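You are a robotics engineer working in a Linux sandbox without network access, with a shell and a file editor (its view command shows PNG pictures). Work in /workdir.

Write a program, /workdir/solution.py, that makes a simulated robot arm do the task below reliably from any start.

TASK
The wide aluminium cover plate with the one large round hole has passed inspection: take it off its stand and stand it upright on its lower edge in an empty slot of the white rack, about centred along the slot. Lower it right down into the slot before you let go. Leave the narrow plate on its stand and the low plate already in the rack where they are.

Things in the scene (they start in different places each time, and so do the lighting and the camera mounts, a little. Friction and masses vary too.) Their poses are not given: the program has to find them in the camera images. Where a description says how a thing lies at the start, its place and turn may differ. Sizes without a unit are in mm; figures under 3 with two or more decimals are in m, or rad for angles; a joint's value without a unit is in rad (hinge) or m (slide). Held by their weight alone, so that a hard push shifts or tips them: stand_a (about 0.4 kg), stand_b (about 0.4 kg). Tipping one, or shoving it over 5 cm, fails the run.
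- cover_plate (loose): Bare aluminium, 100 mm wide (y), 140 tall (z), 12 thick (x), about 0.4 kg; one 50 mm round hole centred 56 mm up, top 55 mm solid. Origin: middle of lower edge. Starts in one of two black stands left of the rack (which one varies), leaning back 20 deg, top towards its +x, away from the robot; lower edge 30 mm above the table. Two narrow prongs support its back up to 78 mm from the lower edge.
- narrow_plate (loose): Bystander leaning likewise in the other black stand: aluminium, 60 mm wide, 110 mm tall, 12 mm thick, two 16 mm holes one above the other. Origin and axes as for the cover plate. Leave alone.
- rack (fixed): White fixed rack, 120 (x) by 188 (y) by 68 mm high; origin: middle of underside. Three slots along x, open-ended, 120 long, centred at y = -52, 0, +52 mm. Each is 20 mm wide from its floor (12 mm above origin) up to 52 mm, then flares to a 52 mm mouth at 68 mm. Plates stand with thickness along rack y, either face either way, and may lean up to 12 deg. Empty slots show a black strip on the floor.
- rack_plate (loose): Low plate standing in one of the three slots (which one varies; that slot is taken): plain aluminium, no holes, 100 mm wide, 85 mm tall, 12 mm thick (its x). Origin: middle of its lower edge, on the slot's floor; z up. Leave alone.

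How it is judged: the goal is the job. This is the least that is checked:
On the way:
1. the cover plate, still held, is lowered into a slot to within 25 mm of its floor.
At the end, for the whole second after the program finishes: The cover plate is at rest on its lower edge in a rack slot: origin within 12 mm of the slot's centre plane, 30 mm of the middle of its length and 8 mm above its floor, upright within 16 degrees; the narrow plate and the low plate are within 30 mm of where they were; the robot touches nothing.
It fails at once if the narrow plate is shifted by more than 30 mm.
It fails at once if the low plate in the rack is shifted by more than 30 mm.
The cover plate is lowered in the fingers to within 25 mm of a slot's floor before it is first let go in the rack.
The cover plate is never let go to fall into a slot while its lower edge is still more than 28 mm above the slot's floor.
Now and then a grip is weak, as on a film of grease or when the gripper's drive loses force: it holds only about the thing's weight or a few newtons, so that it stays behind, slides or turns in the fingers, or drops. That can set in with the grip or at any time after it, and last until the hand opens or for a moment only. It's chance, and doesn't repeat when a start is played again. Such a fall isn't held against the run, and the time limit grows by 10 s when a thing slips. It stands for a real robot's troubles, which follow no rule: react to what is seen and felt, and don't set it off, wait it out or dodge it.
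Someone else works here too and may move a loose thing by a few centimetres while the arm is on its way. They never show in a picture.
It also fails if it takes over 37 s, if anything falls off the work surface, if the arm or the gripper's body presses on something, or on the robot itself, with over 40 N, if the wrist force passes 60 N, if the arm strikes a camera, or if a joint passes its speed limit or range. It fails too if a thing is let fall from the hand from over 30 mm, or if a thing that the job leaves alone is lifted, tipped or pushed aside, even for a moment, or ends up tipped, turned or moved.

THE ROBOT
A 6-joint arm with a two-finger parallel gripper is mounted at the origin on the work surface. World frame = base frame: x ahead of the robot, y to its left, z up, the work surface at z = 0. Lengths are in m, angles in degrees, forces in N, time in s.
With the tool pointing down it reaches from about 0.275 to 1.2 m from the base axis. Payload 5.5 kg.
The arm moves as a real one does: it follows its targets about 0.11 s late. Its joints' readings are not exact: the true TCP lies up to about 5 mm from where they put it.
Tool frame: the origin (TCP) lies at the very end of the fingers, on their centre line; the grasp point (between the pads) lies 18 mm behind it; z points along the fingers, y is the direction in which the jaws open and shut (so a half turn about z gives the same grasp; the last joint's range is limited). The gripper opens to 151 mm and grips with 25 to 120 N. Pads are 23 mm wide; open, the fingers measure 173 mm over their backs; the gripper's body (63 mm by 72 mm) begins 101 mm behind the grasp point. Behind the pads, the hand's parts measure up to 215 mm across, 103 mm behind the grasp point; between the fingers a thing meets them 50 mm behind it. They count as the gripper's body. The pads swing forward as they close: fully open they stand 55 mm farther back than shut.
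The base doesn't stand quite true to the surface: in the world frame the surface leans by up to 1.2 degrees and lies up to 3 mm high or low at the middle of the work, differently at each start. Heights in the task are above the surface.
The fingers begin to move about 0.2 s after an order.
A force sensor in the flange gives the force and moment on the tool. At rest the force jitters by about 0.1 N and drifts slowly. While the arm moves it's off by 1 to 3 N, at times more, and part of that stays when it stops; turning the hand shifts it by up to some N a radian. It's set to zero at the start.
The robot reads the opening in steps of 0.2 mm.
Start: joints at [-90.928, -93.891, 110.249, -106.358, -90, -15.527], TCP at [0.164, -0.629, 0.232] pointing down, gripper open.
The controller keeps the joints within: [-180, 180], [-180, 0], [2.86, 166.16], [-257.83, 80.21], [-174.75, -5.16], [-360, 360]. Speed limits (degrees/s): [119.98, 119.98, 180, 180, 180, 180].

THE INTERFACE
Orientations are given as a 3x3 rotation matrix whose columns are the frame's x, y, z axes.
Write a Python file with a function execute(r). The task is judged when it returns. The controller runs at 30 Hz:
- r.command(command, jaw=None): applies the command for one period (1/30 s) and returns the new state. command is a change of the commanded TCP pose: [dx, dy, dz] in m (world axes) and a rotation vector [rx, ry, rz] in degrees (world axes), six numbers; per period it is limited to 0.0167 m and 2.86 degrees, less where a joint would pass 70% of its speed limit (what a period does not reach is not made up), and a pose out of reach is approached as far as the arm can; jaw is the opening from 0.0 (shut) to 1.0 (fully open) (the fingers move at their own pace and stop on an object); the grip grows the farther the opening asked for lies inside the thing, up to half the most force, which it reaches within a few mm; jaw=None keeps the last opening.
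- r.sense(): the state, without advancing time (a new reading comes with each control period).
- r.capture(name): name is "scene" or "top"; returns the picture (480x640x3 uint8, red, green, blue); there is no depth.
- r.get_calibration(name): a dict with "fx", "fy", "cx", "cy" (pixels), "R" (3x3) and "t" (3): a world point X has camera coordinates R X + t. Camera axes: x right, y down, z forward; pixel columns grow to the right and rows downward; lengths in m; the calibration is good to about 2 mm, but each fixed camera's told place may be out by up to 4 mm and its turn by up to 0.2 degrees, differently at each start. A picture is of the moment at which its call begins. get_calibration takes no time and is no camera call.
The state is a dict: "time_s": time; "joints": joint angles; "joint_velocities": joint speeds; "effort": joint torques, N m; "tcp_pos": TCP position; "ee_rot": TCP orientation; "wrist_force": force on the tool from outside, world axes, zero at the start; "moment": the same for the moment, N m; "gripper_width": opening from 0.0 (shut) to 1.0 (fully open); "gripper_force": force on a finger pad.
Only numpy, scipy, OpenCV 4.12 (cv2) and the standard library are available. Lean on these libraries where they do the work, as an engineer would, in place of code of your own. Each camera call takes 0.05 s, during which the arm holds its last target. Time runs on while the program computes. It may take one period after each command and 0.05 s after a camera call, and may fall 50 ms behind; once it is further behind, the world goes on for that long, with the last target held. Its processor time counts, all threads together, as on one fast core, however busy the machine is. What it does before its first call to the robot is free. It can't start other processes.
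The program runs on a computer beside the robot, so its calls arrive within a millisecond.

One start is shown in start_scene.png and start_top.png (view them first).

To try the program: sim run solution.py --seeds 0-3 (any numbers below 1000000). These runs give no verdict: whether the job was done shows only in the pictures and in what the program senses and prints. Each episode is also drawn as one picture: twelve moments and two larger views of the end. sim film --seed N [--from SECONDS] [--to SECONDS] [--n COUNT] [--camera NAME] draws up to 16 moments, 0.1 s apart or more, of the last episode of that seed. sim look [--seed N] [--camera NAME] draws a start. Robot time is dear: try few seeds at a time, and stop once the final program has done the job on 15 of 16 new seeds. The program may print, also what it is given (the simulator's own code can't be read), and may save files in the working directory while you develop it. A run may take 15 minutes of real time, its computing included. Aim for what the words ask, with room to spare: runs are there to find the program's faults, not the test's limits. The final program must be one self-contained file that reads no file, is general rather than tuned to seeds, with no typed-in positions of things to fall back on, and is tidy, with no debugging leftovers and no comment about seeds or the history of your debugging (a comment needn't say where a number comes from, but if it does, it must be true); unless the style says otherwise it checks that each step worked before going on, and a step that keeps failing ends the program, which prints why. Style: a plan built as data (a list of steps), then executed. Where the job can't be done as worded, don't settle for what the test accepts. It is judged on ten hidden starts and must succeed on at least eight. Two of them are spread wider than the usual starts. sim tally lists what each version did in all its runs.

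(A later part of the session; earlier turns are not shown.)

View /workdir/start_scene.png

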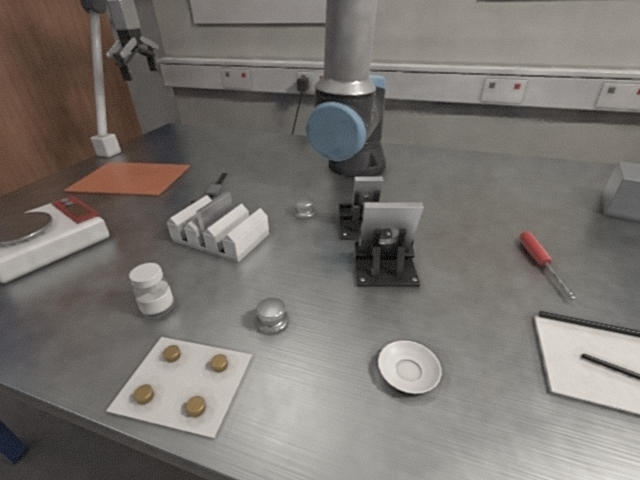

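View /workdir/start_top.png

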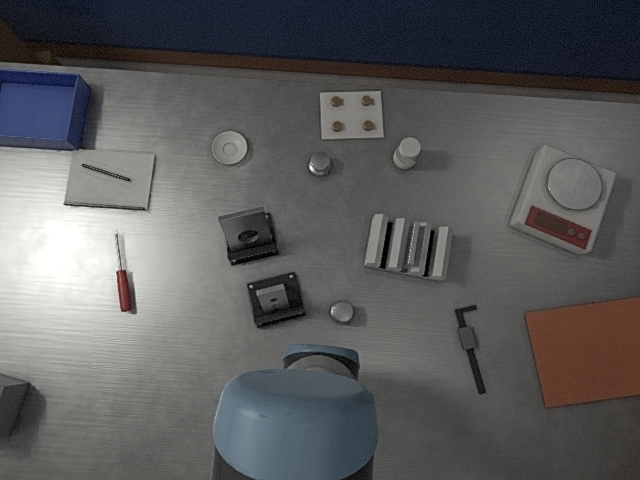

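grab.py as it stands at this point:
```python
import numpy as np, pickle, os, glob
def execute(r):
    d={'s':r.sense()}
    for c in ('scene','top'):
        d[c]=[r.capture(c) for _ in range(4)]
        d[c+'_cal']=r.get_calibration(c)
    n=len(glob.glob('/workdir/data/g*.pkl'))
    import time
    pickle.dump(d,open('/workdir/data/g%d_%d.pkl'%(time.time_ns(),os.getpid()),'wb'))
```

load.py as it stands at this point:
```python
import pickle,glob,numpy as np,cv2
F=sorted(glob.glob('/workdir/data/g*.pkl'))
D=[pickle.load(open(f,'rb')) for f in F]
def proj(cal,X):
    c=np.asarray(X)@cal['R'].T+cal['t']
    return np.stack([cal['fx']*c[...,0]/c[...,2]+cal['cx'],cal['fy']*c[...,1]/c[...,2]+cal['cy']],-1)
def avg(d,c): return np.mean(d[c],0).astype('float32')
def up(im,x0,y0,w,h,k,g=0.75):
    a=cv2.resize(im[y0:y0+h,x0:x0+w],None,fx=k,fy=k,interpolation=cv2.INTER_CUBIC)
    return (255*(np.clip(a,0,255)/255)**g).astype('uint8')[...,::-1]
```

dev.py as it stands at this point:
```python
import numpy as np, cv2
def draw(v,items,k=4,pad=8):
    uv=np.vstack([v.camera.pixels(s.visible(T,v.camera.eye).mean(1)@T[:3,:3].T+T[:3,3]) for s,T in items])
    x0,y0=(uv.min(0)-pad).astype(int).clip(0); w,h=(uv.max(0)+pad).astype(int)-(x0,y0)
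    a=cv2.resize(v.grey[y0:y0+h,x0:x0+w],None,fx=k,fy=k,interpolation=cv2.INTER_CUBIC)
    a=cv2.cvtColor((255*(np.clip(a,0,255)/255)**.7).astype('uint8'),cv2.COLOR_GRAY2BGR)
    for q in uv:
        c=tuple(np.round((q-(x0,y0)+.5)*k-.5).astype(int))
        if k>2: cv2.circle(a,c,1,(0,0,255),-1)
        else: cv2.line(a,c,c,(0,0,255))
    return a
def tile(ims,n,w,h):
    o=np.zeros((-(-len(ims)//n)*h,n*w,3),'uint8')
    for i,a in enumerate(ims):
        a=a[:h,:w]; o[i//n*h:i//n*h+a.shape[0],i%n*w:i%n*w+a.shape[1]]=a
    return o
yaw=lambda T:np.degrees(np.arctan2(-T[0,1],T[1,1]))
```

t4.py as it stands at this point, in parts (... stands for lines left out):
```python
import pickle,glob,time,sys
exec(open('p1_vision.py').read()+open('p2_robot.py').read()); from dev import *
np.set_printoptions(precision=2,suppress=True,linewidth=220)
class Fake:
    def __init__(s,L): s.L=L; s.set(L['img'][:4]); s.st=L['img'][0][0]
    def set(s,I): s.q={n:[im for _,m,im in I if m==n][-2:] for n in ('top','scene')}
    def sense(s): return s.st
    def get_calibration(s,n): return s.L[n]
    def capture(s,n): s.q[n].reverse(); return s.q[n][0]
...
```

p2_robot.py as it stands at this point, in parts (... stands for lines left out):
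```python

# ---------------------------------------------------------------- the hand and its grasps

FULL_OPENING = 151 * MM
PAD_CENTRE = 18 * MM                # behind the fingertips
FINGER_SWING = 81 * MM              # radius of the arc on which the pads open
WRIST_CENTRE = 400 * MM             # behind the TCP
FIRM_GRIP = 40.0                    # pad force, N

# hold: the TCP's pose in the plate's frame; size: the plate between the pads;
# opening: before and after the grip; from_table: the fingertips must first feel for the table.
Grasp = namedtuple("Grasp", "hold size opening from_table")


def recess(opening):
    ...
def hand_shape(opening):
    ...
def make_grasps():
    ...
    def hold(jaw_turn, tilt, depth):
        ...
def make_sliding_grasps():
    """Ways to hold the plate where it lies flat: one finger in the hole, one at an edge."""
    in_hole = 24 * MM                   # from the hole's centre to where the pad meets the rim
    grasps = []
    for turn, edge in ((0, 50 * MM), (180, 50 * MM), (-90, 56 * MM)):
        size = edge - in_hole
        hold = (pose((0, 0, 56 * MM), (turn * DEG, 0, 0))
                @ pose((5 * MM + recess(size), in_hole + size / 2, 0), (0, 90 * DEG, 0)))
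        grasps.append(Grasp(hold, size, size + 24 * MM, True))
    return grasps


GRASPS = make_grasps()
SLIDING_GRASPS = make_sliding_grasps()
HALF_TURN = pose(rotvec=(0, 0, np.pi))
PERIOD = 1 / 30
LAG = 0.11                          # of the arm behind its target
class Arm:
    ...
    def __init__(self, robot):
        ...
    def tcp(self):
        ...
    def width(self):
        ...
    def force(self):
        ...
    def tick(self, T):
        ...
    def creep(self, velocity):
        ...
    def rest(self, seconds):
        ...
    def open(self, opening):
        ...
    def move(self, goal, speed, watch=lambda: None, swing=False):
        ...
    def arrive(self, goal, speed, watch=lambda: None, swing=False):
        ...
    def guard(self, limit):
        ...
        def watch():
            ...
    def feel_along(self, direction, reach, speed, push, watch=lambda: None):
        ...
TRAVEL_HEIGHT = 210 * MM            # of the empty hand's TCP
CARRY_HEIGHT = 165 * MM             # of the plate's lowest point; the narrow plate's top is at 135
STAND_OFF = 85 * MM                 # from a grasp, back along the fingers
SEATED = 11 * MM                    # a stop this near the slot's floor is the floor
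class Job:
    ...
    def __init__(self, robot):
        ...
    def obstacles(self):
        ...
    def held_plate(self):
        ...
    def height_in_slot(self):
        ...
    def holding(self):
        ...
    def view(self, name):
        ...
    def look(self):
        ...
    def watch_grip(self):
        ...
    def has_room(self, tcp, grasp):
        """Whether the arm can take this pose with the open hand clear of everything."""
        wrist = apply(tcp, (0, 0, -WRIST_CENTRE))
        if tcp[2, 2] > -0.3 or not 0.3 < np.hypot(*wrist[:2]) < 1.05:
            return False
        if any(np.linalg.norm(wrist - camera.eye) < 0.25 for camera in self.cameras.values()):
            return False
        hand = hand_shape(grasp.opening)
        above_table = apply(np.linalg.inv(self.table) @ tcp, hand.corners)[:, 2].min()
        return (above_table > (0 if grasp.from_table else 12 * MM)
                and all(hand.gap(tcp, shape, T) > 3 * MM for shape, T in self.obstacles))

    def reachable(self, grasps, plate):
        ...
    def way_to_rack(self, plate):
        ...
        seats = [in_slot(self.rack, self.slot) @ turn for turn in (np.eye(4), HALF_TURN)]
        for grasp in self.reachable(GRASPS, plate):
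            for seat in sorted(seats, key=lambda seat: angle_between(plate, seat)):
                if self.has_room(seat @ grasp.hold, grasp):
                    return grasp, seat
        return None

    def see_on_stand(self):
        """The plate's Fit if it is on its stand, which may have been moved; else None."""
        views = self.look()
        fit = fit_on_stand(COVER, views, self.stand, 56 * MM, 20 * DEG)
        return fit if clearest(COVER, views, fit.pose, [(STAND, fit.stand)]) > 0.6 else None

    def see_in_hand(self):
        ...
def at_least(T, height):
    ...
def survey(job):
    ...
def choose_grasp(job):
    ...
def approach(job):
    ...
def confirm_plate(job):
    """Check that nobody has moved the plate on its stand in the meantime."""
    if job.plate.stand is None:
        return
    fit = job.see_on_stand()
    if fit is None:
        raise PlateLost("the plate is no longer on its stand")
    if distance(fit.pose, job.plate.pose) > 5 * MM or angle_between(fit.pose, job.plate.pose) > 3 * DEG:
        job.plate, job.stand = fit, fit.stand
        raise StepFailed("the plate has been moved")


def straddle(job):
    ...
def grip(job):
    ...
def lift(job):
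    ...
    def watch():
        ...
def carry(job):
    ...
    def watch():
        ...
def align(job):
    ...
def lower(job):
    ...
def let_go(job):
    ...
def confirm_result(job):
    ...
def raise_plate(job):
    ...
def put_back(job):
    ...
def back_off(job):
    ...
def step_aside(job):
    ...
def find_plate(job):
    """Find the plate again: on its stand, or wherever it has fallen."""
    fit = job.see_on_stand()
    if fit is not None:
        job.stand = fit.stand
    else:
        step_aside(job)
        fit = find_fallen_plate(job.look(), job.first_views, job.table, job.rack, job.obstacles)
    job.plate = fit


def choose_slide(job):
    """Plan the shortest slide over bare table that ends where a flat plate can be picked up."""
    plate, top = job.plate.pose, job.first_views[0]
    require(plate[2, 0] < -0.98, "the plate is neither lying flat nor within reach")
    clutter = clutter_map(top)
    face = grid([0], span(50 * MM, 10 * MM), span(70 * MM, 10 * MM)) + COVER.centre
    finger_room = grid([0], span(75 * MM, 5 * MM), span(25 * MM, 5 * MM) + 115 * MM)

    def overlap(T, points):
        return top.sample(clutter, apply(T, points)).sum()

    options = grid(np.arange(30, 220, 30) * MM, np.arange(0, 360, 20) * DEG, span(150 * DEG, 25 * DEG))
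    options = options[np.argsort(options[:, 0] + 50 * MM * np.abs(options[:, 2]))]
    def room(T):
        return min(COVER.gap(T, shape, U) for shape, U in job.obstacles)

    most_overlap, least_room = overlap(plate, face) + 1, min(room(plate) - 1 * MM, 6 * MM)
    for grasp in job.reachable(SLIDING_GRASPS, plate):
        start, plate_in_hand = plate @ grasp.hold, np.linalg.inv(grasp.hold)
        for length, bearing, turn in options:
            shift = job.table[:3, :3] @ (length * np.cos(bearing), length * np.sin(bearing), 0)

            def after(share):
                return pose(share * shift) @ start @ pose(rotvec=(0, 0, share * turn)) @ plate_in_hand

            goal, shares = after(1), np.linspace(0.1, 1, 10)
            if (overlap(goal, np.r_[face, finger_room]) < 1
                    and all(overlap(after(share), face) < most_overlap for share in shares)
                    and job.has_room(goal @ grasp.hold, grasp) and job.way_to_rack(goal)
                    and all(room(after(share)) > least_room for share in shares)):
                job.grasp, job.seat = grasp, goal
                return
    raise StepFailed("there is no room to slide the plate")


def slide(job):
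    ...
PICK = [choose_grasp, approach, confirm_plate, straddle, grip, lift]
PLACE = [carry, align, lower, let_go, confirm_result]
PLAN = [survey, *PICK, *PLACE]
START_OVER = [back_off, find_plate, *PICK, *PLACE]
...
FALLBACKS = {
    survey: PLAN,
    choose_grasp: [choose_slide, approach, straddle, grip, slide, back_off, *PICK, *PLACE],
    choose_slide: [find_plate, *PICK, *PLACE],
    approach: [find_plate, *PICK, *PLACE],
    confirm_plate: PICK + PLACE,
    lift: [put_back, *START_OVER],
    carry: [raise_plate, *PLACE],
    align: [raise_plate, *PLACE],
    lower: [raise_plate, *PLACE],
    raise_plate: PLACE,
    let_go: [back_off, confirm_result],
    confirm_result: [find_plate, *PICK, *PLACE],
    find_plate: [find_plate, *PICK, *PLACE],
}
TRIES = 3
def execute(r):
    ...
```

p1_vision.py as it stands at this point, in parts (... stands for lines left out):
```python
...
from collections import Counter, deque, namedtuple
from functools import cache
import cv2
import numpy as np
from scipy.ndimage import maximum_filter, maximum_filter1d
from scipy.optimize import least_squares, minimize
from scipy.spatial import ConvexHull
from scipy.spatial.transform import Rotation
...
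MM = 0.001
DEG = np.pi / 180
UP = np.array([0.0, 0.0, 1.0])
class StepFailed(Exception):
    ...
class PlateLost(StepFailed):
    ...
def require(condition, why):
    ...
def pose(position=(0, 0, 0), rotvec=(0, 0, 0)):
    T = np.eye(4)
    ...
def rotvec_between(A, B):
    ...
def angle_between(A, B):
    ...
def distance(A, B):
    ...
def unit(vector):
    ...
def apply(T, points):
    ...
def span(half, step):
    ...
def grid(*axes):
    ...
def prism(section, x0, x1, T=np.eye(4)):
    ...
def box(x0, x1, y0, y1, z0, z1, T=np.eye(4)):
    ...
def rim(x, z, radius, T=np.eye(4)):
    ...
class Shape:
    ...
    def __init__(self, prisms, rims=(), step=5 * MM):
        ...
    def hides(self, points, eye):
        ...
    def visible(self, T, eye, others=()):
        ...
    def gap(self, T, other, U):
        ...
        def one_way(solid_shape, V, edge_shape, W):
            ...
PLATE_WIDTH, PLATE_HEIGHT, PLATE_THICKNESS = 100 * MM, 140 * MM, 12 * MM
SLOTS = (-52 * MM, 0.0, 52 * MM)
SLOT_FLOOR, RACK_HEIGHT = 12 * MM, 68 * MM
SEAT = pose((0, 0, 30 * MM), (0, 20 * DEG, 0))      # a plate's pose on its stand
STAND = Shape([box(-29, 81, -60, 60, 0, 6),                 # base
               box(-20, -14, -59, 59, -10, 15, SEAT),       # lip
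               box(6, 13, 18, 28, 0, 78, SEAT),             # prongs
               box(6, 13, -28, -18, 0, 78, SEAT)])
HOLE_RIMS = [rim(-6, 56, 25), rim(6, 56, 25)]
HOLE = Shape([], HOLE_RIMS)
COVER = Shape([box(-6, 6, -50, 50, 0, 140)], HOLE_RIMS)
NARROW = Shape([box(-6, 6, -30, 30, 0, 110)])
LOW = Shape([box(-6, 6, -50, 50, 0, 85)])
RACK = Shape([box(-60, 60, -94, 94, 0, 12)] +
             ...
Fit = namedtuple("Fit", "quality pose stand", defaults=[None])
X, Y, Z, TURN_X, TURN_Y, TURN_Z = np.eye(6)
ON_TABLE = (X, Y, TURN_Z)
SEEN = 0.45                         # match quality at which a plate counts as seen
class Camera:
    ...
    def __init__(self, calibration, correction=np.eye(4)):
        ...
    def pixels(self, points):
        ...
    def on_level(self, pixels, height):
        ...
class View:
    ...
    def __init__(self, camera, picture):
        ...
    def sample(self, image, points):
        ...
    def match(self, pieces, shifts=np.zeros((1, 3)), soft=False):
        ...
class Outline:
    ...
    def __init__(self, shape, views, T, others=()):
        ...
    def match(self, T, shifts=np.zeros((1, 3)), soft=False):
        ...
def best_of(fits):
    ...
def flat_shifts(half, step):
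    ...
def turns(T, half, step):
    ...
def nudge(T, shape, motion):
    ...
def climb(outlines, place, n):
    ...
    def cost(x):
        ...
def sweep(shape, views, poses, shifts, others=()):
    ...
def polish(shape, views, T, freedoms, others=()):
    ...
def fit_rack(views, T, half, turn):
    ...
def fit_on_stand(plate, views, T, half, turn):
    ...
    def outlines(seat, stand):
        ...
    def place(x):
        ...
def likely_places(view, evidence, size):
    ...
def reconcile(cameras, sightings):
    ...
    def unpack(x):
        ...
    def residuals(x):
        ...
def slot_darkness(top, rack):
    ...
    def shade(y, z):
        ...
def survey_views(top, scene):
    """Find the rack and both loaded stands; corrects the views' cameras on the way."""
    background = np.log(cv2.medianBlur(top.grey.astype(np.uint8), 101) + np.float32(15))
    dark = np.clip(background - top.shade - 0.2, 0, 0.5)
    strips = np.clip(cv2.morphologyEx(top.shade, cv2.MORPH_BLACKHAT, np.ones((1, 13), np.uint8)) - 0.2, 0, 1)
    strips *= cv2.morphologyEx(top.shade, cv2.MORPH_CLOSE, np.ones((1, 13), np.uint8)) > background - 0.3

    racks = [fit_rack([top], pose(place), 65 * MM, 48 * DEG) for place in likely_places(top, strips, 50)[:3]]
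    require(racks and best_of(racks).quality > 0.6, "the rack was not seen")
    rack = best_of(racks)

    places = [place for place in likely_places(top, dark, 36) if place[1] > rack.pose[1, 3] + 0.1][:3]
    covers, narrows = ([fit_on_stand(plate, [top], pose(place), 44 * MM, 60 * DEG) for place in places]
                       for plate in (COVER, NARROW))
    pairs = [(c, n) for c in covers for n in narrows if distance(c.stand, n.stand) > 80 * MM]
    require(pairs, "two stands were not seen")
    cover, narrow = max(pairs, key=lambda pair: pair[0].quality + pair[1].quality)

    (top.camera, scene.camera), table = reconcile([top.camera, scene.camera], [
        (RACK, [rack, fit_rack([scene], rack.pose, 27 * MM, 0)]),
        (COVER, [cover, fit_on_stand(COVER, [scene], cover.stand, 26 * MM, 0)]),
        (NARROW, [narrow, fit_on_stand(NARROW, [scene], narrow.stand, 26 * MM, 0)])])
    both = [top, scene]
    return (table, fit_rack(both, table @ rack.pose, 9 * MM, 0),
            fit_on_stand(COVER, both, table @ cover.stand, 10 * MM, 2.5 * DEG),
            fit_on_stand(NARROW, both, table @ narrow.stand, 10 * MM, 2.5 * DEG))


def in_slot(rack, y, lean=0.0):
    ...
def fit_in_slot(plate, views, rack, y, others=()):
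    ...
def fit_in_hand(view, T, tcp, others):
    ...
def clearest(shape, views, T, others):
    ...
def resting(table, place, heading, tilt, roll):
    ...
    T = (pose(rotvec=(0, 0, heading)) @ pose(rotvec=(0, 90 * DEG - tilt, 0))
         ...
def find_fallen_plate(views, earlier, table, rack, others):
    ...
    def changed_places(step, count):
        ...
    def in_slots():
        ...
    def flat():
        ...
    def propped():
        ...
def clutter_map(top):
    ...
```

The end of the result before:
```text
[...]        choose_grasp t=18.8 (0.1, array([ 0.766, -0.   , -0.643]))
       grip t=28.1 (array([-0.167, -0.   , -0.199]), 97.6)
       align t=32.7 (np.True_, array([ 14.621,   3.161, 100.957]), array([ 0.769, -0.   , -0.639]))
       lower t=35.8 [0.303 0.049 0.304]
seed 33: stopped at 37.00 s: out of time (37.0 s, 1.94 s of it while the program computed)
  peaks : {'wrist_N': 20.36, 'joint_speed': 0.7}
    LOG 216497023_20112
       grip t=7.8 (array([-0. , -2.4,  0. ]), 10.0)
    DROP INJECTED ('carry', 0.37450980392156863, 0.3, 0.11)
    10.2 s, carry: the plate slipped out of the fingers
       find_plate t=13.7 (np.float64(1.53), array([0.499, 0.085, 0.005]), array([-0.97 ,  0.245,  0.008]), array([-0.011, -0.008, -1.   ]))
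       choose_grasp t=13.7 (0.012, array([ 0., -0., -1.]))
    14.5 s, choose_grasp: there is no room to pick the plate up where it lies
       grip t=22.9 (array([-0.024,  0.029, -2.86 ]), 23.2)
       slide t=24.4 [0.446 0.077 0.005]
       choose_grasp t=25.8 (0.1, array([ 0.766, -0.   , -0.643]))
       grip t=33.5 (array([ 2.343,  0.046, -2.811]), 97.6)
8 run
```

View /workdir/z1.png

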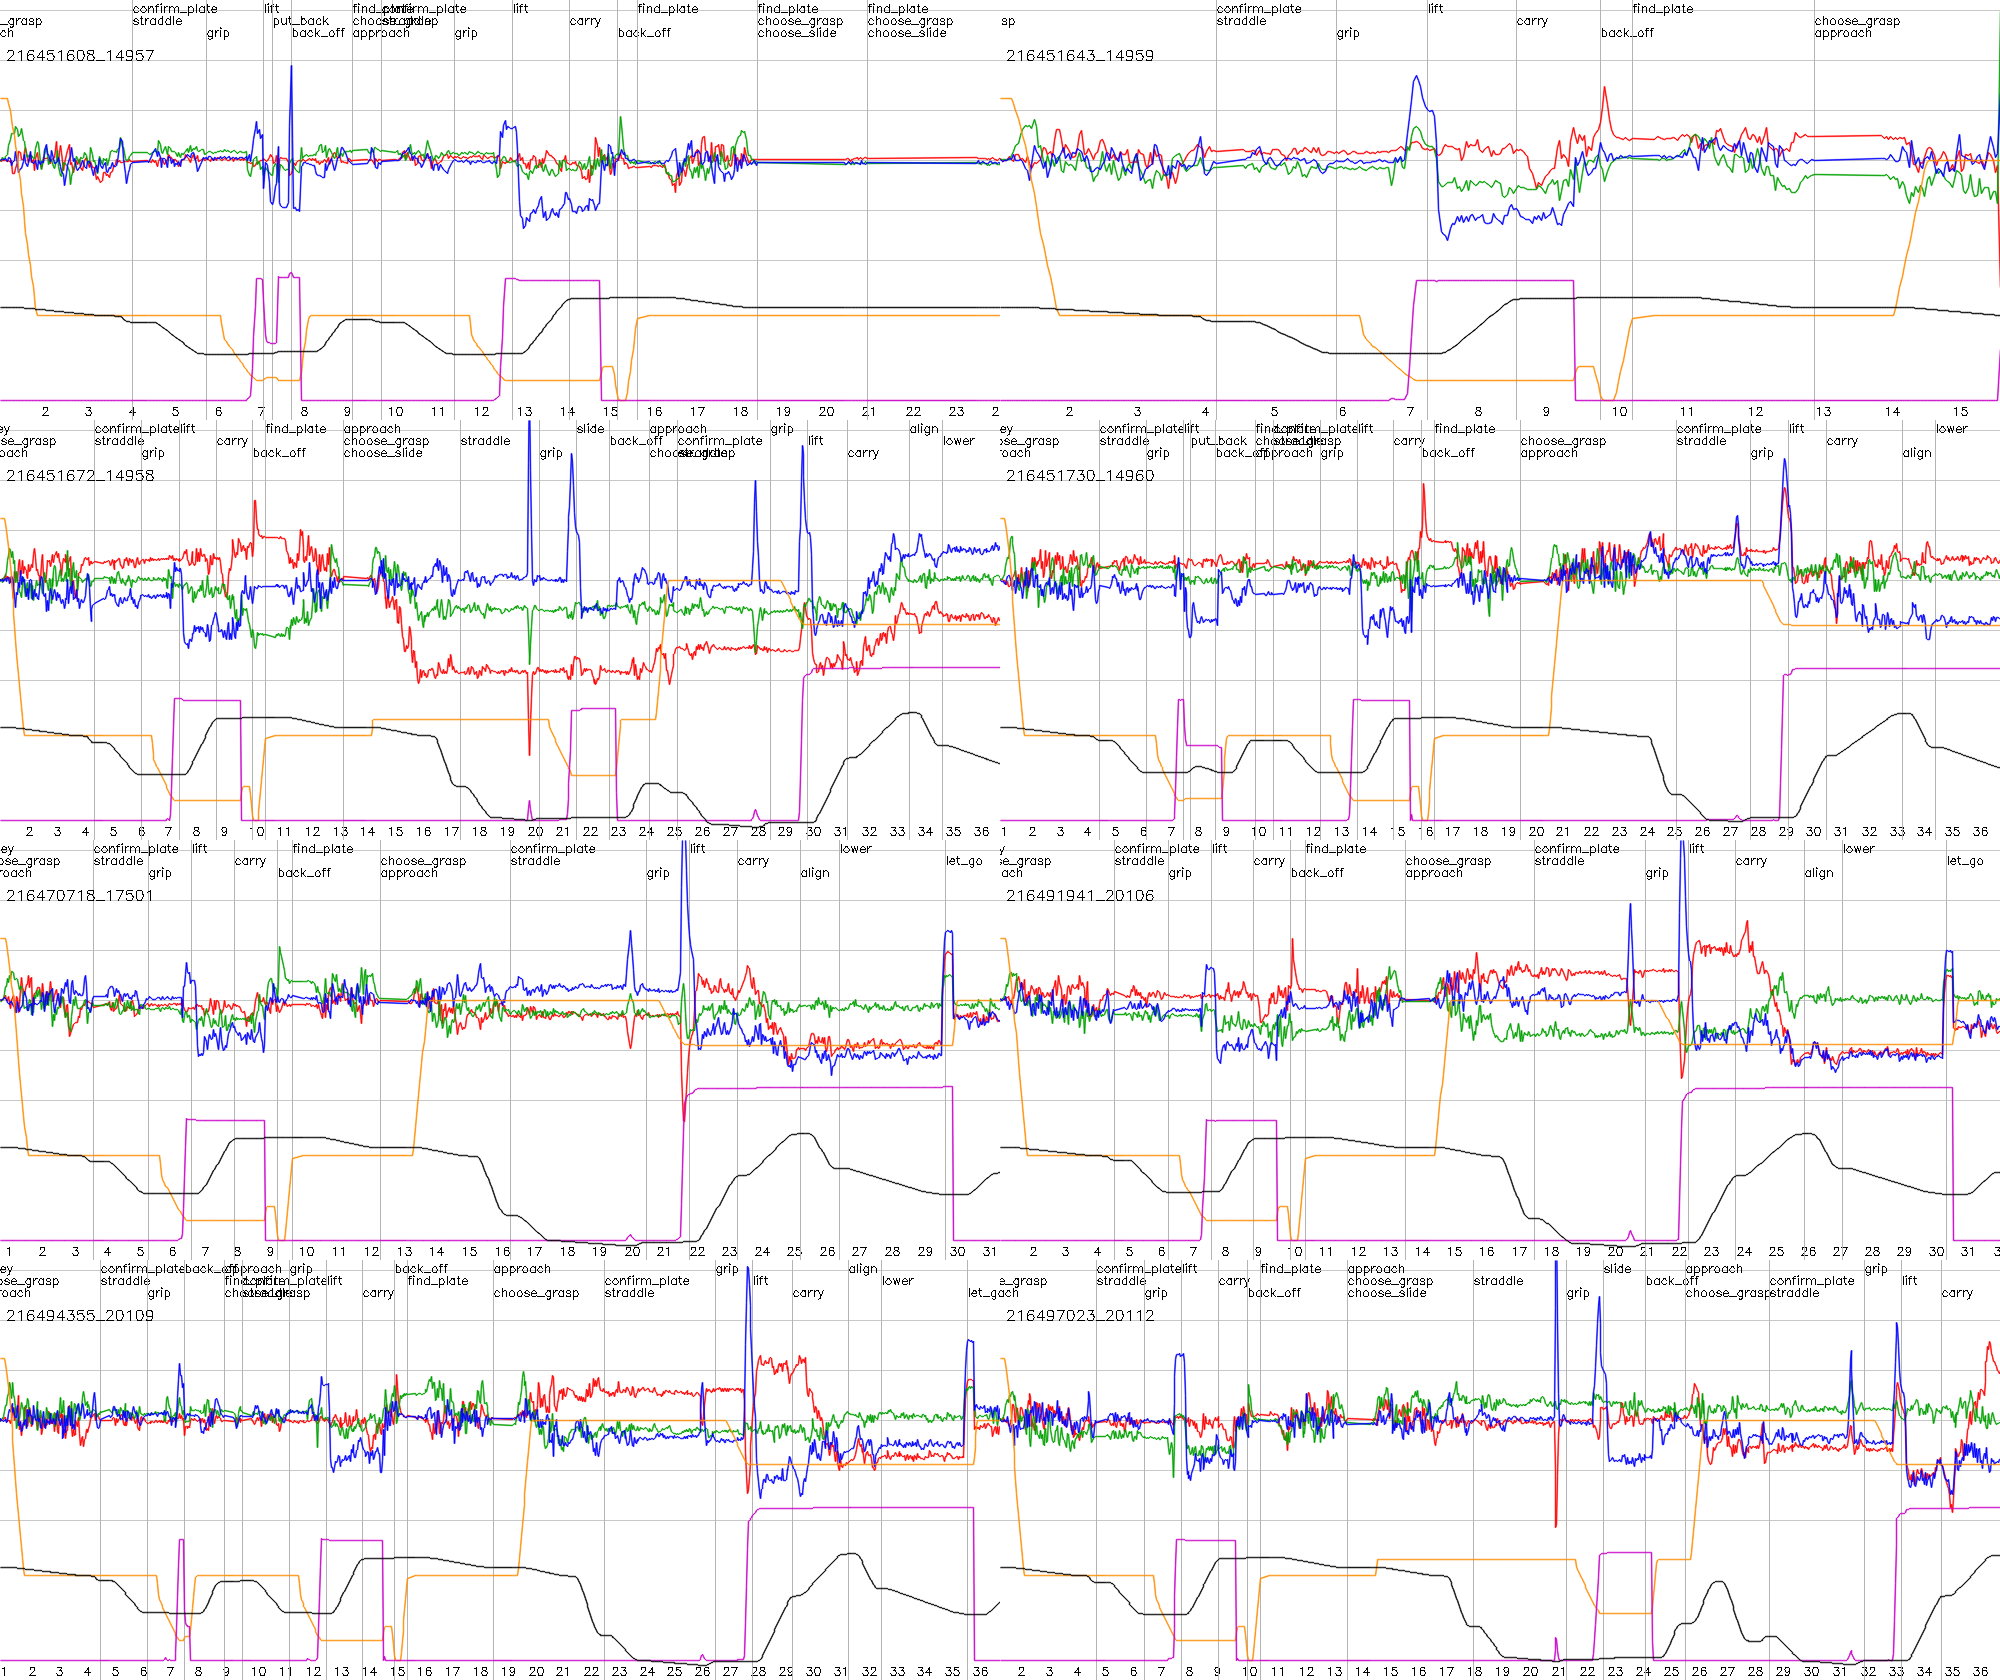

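```bash
cd /workdir; ls -t pics | head -9; python - <<'E'
import pickle,numpy as np
np.set_printoptions(precision=2,suppress=True,linewidth=200)
for f,t in (('216451643_14959',14.5),):
  L=pickle.load(open('logs/%s.pkl'%f,'rb'))
  for s in [s for s in L['s'] if s['time_s']>t][::4]+L['s'][-1:]: print(round(s['time_s'],2),s['joints'],s['tcp_pos'],s['tcp_pos']-.4*s['ee_rot'][:,2])
E
cp $(ls -t pics/film_*_28.png | head -1) z2.png
```

View /workdir/z2.png

```text
film_60_33.png
film_60_32.png
film_60_31.png
film_60_30.png
film_60_29.png
film_60_28.png
film_60_27.png
film_60_26.png
film_52_32.png
14.53 [-86.9  -94.73 110.26 -99.16 -87.18 176.04] [ 0.22 -0.56  0.23] [ 0.21 -0.61  0.63]
14.67 [-84.98 -95.79 111.13 -94.93 -84.44 182.95] [ 0.26 -0.51  0.23] [ 0.23 -0.59  0.62]
14.8 [-83.78 -97.36 112.77 -91.15 -81.19 189.12] [ 0.29 -0.46  0.22] [ 0.24 -0.57  0.61]
14.93 [-83.41 -99.49 115.17 -87.74 -77.7  194.31] [ 0.31 -0.41  0.22] [ 0.24 -0.54  0.59]
15.07 [ -83.92 -102.21  118.23  -84.47  -74.2   198.49] [ 0.32 -0.36  0.22] [ 0.23 -0.51  0.58]
15.2 [ -85.43 -105.54  121.82  -80.98  -70.93  201.55] [ 0.33 -0.31  0.22] [ 0.21 -0.48  0.56]
15.33 [ -88.16 -109.49  125.76  -76.88  -68.18  203.36] [ 0.33 -0.26  0.22] [ 0.19 -0.44  0.54]
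15.47 [ -92.42 -114.03  129.85  -71.76  -66.37  203.72] [ 0.33 -0.21  0.21] [ 0.16 -0.41  0.52]
15.6 [ -98.32 -118.88  133.72  -65.65  -66.06  202.58] [ 0.32 -0.17  0.21] [ 0.12 -0.37  0.5 ]
15.7 [-102.98 -122.02  136.01  -61.36  -66.79  201.17] [ 0.31 -0.14  0.21] [ 0.1  -0.35  0.48]
```

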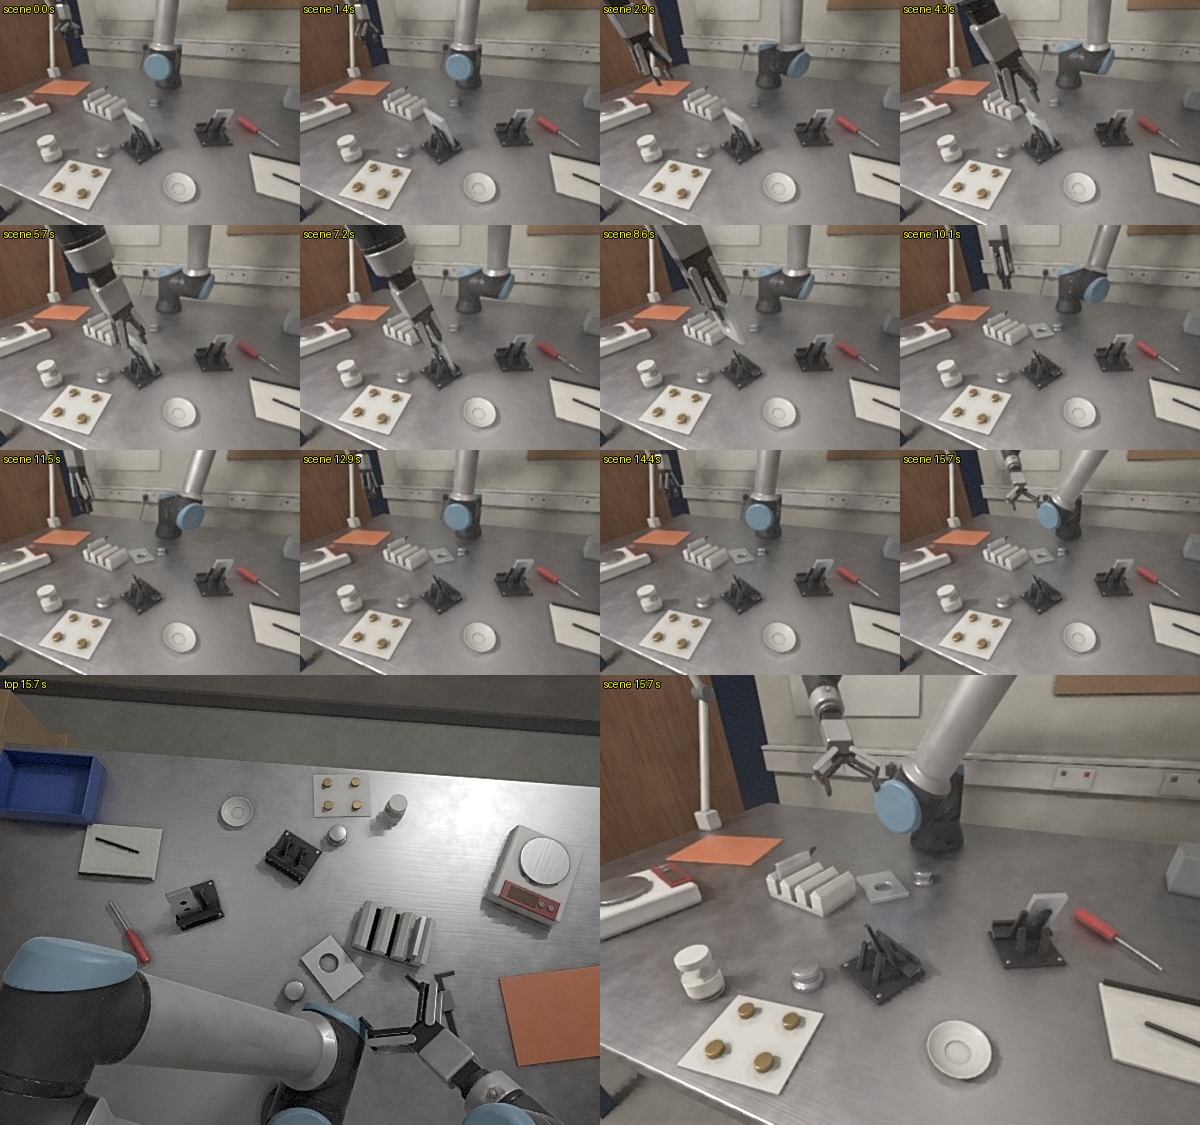

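```bash
cd /workdir; python - <<'E'
s=open('p2_robot.py').read()
def rep(a,b):
    global s
    assert s.count(a)==1,(s.count(a),a); s=s.replace(a,b)
def between(a,b,new):
    global s
    i=s.index(a); j=s.index(b,i); s=s[:i]+new+s[j:]
rep('''        above_table = apply(np.linalg.inv(self.table) @ tcp, hand.corners)[:, 2].min()
        return (above_table > (0 if grasp.from_table else 12 * MM)
''','''        corners = apply(np.linalg.inv(self.table) @ tcp, hand.corners)
        return (corners[:, 2].min() > (0 if grasp.from_table else 12 * MM)
                and np.hypot(*corners[corners[:, 2] < 0.4, :2].T).min() > SHOULDER_RADIUS
''')
rep("FIRM_GRIP = ","SHOULDER_RADIUS = 290 * MM          # the shoulder sweeps this far from the base axis\nFIRM_GRIP = ")
rep('''    def see_on_stand(self):''','''    def see_on_stand(self, views):''')
rep('''        views = self.look()
        fit = fit_on_stand''','''        fit = fit_on_stand''')
between('    if job.plate.stand is None:','        job.plate, job.stand = fit, fit.stand','''    fit = job.see_on_stand(job.look()) if job.plate.stand is not None else None
    if fit and (distance(fit.pose, job.plate.pose) > 5 * MM or angle_between(fit.pose, job.plate.pose) > 3 * DEG):
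''')
between('    fit = job.see_on_stand()\n','\n\ndef choose_slide','''    fit = job.see_on_stand(job.look())
    if fit is None:
        step_aside(job)
        views = job.look()
        fit = job.see_on_stand(views) or find_fallen_plate(views, job.first_views, job.table, job.rack, job.obstacles)
    job.plate = fit
    if fit.stand is not None:
        job.stand = fit.stand
''')
rep("in_hole = 24 * MM ","in_hole = 25 * MM ")
open('p2_robot.py','w').write(s)
s=open('p1_vision.py').read()
rep("44 * MM, 60 * DEG","48 * MM, 80 * DEG")
open('p1_vision.py','w').write(s)
E
sed -i 's/range(4)/range(2)/' grab.py; mkdir -p data0; mv data/* data0; sim run grab.py --seeds 100-147 | grep -c ran
cat > t5.py <<'E'
from load import *; import time
exec(open('p1_vision.py').read()+open('p2_robot.py').read()); from dev import *
np.set_printoptions(precision=2,suppress=True,linewidth=220)
class Fake:
    def __init__(s,d): s.d=d
    def sense(s): return s.d['s']
    def get_calibration(s,n): return s.d[n+'_cal']
    def capture(s,n): s.d[n].reverse(); return s.d[n][0]
ims=[]
for i,d in enumerate(D):
    job=Job(Fake(d)); t=time.process_time()
    try: survey(job); choose_grasp(job)
    except StepFailed as e: print(i,'FAIL',e); ims.append(d['top'][0][100:340,100:500]); continue
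    t=time.process_time()-t; V=job.first_views; c=job.plate
    sc=fit_on_stand(COVER,V[1:],c.stand@pose((.02,-.025,0),(0,0,.1)),56*MM,20*DEG)
    print(i,'%.1fs q%.2f'%(t,c.quality),'plate',c.pose[:2,3],'%.0f'%yaw(c.pose),'narrow',job.bystanders[0][1][:2,3],'%.0f'%yaw(job.bystanders[0][1]),'rack',job.rack[:2,3],'%.0f'%yaw(job.rack),slot_darkness(V[0],job.rack),job.slot,'g',job.grasp.hold[2,2].round(2),'clear',np.array([clearest(COVER,[v],c.pose,[(STAND,c.stand)]) for v in V]),'scene-only %.1f'%(distance(sc.pose,c.pose)*1e3))
    ims.append(draw(V[0],[(COVER,c.pose),(RACK,job.rack),*job.bystanders[1:],(LOW,in_slot(job.rack,job.slot)@pose((0,0,-.08)))][:-1],1.2))
cv2.imwrite('z1.png',tile(ims,5,420,190))
E
OMP_NUM_THREADS=1 python t5.py
```

View /workdir/z1.png

```text
48
0 1.5s q0.90 plate [0.44 0.39] 10 narrow [0.45 0.07] 16 rack [ 0.44 -0.19] -11 [2.17 2.14 0.47] -0.052000000000000005 g -1.0 clear [0.8 1. ] scene-only 1.5
1 1.6s q1.00 plate [0.44 0.15] -3 narrow [0.52 0.33] 5 rack [ 0.58 -0.32] 15 [0.76 0.64 1.19] 0.052000000000000005 g -1.0 clear [1.11 0.95] scene-only 1.3
2 1.5s q0.91 plate [ 0.58 -0.01] -35 narrow [0.54 0.32] 16 rack [ 0.44 -0.14] 17 [0.63 1.26 1.21] 0.052000000000000005 g -1.0 clear [1.04 1.06] scene-only 0.3
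3 1.4s q0.92 plate [0.38 0.43] 1 narrow [0.53 0.08] -18 rack [ 0.57 -0.32] -0 [1.4  0.84 2.38] 0.052000000000000005 g -1.0 clear [1.05 0.95] scene-only 1.7
4 1.6s q1.01 plate [0.64 0.25] -4 narrow [0.52 0.06] -10 rack [ 0.51 -0.18] -16 [0.8  2.28 2.24] 0.052000000000000005 g -1.0 clear [1.03 1.34] scene-only 0.4
5 1.7s q0.97 plate [0.42 0.12] 17 narrow [0.48 0.32] 4 rack [ 0.47 -0.22] 2 [2.44 0.67 2.64] -0.052000000000000005 g -1.0 clear [1.22 0.92] scene-only 4.3
6 1.6s q1.04 plate [0.51 0.07] 32 narrow [0.49 0.27] 4 rack [ 0.62 -0.23] -7 [2.17 2.04 0.6 ] -0.052000000000000005 g -1.0 clear [1.09 1.12] scene-only 0.6
7 1.6s q1.06 plate [0.49 0.16] -5 narrow [0.56 0.33] 7 rack [ 0.64 -0.19] 8 [2.14 2.23 0.77] -0.052000000000000005 g -1.0 clear [1.14 1.16] scene-only 1.2
8 1.5s q1.02 plate [ 0.47 -0.01] -21 narrow [0.48 0.26] -1 rack [ 0.53 -0.25] -15 [0.63 2.25 2.27] 0.052000000000000005 g -1.0 clear [1.16 1.09] scene-only 0.8
9 1.8s q1.02 plate [0.45 0.38] -10 narrow [0.52 0.07] 10 rack [ 0.66 -0.19] 11 [2.26 2.4  0.82] -0.052000000000000005 g -1.0 clear [1.01 1.08] scene-only 1.3
10 1.8s q1.04 plate [0.57 0.21] -6 narrow [0.56 0.04] -14 rack [ 0.57 -0.31] 2 [1.37 1.96 0.71] 0.0 g -1.0 clear [1.12 1.17] scene-only 0.1
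11 1.8s q0.88 plate [0.42 0.09] 25 narrow [0.51 0.29] 24 rack [ 0.62 -0.27] 12 [0.75 2.04 2.29] 0.052000000000000005 g -1.0 clear [0.95 0.78] scene-only 0.9
12 1.9s q1.08 plate [0.57 0.22] -3 narrow [0.48 0.06] 1 rack [ 0.58 -0.3 ] -0 [1.11 2.12 2.25] 0.052000000000000005 g -1.0 clear [1.21 1.2 ] scene-only 0.1
13 1.9s q0.99 plate [0.43 0.09] -16 narrow [0.46 0.33] -3 rack [ 0.49 -0.12] -13 [0.65 2.28 2.32] 0.052000000000000005 g -1.0 clear [1.27 1.03] scene-only 0.4
14 1.7s q0.93 plate [0.45 0.08] 9 narrow [0.49 0.3 ] 3 rack [ 0.51 -0.21] 12 [0.59 1.61 1.49] 0.052000000000000005 g -1.0 clear [0.95 1.02] scene-only 2.8
15 1.6s q1.06 plate [0.52 0.33] 6 narrow [0.52 0.06] -13 rack [ 0.46 -0.26] -9 [2.27 2.33 0.6 ] -0.052000000000000005 g -1.0 clear [1.27 1.11] scene-only 3.3
16 1.6s q0.95 plate [0.5  0.04] -13 narrow [0.47 0.33] 21 rack [ 0.57 -0.29] 9 [1.08 1.02 0.5 ] -0.052000000000000005 g -1.0 clear [1.2  1.21] scene-only 2.3
17 1.6s q0.91 plate [ 0.51 -0.02] -3 narrow [0.48 0.25] 7 rack [ 0.56 -0.25] 14 [1.65 0.92 2.34] 0.052000000000000005 g -1.0 clear [1.33 0.35] scene-only 4.7
18 1.6s q0.96 plate [0.6  0.07] -22 narrow [0.49 0.31] -16 rack [ 0.62 -0.24] 1 [0.64 2.45 2.3 ] 0.052000000000000005 g -1.0 clear [0.95 1.24] scene-only 0.4
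19 1.6s q0.91 plate [0.57 0.19] -24 narrow [0.4  0.22] 42 rack [ 0.51 -0.19] 17 [2.29 0.99 2.35] -0.052000000000000005 g -1.0 clear [0.85 1.22] scene-only 0.5
20 1.5s q0.97 plate [0.49 0.01] -5 narrow [0.48 0.3 ] -6 rack [ 0.41 -0.17] -13 [2.43 0.61 2.42] -0.052000000000000005 g -1.0 clear [1.25 0.92] scene-only 0.8
21 1.4s q1.07 plate [0.61 0.13] -5 narrow [0.52 0.33] -16 rack [ 0.52 -0.26] 4 [0.66 1.37 1.3 ] 0.052000000000000005 g -1.0 clear [1.28 1.34] scene-only 0.8
22 1.5s q1.03 plate [0.55 0.32] -3 narrow [0.53 0.05] -15 rack [ 0.53 -0.21] -9 [2.42 0.79 2.41] -0.052000000000000005 g -1.0 clear [0.89 1.18] scene-only 0.2
23 1.7s q1.06 plate [0.46 0.05] 16 narrow [0.52 0.3 ] -19 rack [ 0.45 -0.2 ] 6 [1.61 0.56 1.36] -0.052000000000000005 g -1.0 clear [1.44 0.99] scene-only 1.3
24 1.7s q0.97 plate [0.42 0.43] 11 narrow [0.56 0.11] 3 rack [ 0.48 -0.37] 15 [0.94 1.56 0.84] 0.0 g -1.0 clear [0.85 1.12] scene-only 0.7
25 1.7s q0.95 plate [0.44 0.19] -19 narrow [0.5  0.35] 2 rack [ 0.55 -0.14] -9 [0.67 1.29 1.25] 0.052000000000000005 g -1.0 clear [0.94 1.05] scene-only 1.5
26 1.6s q1.02 plate [0.49 0.04] -3 narrow [0.49 0.29] 27 rack [ 0.63 -0.15] -14 [1.29 0.61 1.22] -0.052000000000000005 g -1.0 clear [1.51 0.76] scene-only 3.5
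27 1.7s q1.02 plate [0.46 0.03] -2 narrow [0.45 0.31] 4 rack [ 0.64 -0.18] -6 [0.77 1.91 1.97] 0.052000000000000005 g -1.0 clear [1.19 1.09] scene-only 1.2
28 1.6s q0.96 plate [0.39 0.39] 17 narrow [0.48 0.06] 25 rack [ 0.57 -0.2 ] 17 [0.59 1.97 2.15] 0.052000000000000005 g -1.0 clear [0.84 1.1 ] scene-only 0.5
29 1.6s q0.96 plate [0.54 0.24] -2 narrow [0.46 0.09] -2 rack [ 0.56 -0.16] -5 [2.39 2.38 0.46] -0.052000000000000005 g -1.0 clear [0.88 1.11] scene-only 0.4
30 1.6s q0.94 plate [0.43 0.34] 23 narrow [0.47 0.06] 12 rack [ 0.5  -0.16] -16 [0.76 2.23 2.22] 0.052000000000000005 g -1.0 clear [1.27 1.  ] scene-only 2.7
31 1.7s q0.94 plate [0.46 0.12] -23 narrow [0.49 0.32] 3 rack [ 0.52 -0.3 ] -9 [2.24 2.41 0.6 ] -0.052000000000000005 g -1.0 clear [0.93 1.  ] scene-only 1.1
32 1.4s q1.05 plate [0.54 0.24] -1 narrow [0.43 0.07] 23 rack [ 0.57 -0.17] 9 [0.81 2.44 2.47] 0.052000000000000005 g -1.0 clear [1.35 1.09] scene-only 2.3
33 1.5s q0.97 plate [0.58 0.15] 22 narrow [0.52 0.31] 22 rack [ 0.61 -0.23] 13 [2.02 0.93 1.92] -0.052000000000000005 g -1.0 clear [1.23 0.96] scene-only 3.2
34 1.6s q0.96 plate [0.48 0.05] 24 narrow [0.48 0.28] 0 rack [ 0.64 -0.21] -0 [2.19 0.6  1.76] -0.052000000000000005 g -1.0 clear [0.97 0.92] scene-only 2.8
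35 1.6s q0.92 plate [0.54 0.21] -12 narrow [0.55 0.05] -13 rack [ 0.49 -0.26] -8 [0.77 2.53 2.52] 0.052000000000000005 g -1.0 clear [0.92 1.1 ] scene-only 1.2
36 1.8s q0.97 plate [0.46 0.14] 26 narrow [0.57 0.32] -7 rack [ 0.54 -0.21] 16 [0.62 2.37 2.45] 0.052000000000000005 g -1.0 clear [1.07 0.96] scene-only 2.1
37 1.6s q1.00 plate [0.44 0.  ] -26 narrow [0.5  0.27] -22 rack [ 0.59 -0.21] 10 [1.57 2.   0.79] 0.0 g -1.0 clear [1.24 1.  ] scene-only 1.9
38 1.5s q1.02 plate [0.49 0.07] -9 narrow [0.52 0.32] -11 rack [ 0.59 -0.2 ] -4 [0.65 1.26 1.23] 0.052000000000000005 g -1.0 clear [1.09 1.22] scene-only 0.4
39 1.6s q1.02 plate [0.58 0.08] -31 narrow [0.5  0.27] -2 rack [ 0.65 -0.28] -16 [0.63 2.01 1.71] 0.052000000000000005 g -1.0 clear [1.34 1.26] scene-only 0.4
40 1.6s q0.93 plate [0.59 0.28] -22 narrow [0.5  0.11] -1 rack [ 0.52 -0.1 ] -4 [0.74 2.32 2.29] 0.052000000000000005 g -1.0 clear [0.87 1.13] scene-only 0.4
41 1.9s q1.10 plate [0.6  0.02] 6 narrow [0.5  0.35] -21 rack [ 0.45 -0.14] 9 [2.3  0.61 2.08] -0.052000000000000005 g -1.0 clear [1.37 1.08] scene-only 1.3
42 1.9s q0.89 plate [0.43 0.42] 32 narrow [0.44 0.06] -8 rack [ 0.52 -0.18] 9 [0.75 1.64 1.66] 0.052000000000000005 g -1.0 clear [1.18 0.89] scene-only 2.9
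43 1.9s q1.05 plate [0.6  0.17] 31 narrow [0.53 0.36] -14 rack [ 0.57 -0.16] 3 [1.45 1.49 0.68] -0.052000000000000005 g -1.0 clear [1.28 1.21] scene-only 1.1
44 1.9s q0.90 plate [0.56 0.  ] -29 narrow [0.56 0.29] 10 rack [ 0.63 -0.21] 5 [2.29 2.35 0.66] -0.052000000000000005 g -1.0 clear [1.09 0.98] scene-only 1.6
45 2.0s q0.95 plate [0.51 0.17] -18 narrow [ 0.4  -0.04] -16 rack [ 0.59 -0.25] 8 [1.  1.2 0.5] -0.052000000000000005 g -1.0 clear [0.8  1.18] scene-only 0.6
46 1.9s q1.01 plate [0.57 0.32] 20 narrow [0.51 0.08] 2 rack [ 0.65 -0.19] 6 [0.72 2.48 2.48] 0.052000000000000005 g -1.0 clear [1.06 1.23] scene-only 0.2
47 2.0s q1.09 plate [0.56 0.16] -4 narrow [0.52 0.31] -1 rack [ 0.5 -0.2] -2 [0.62 1.71 1.53] 0.052000000000000005 g -1.0 clear [1.5  1.06] scene-only 1.0
```

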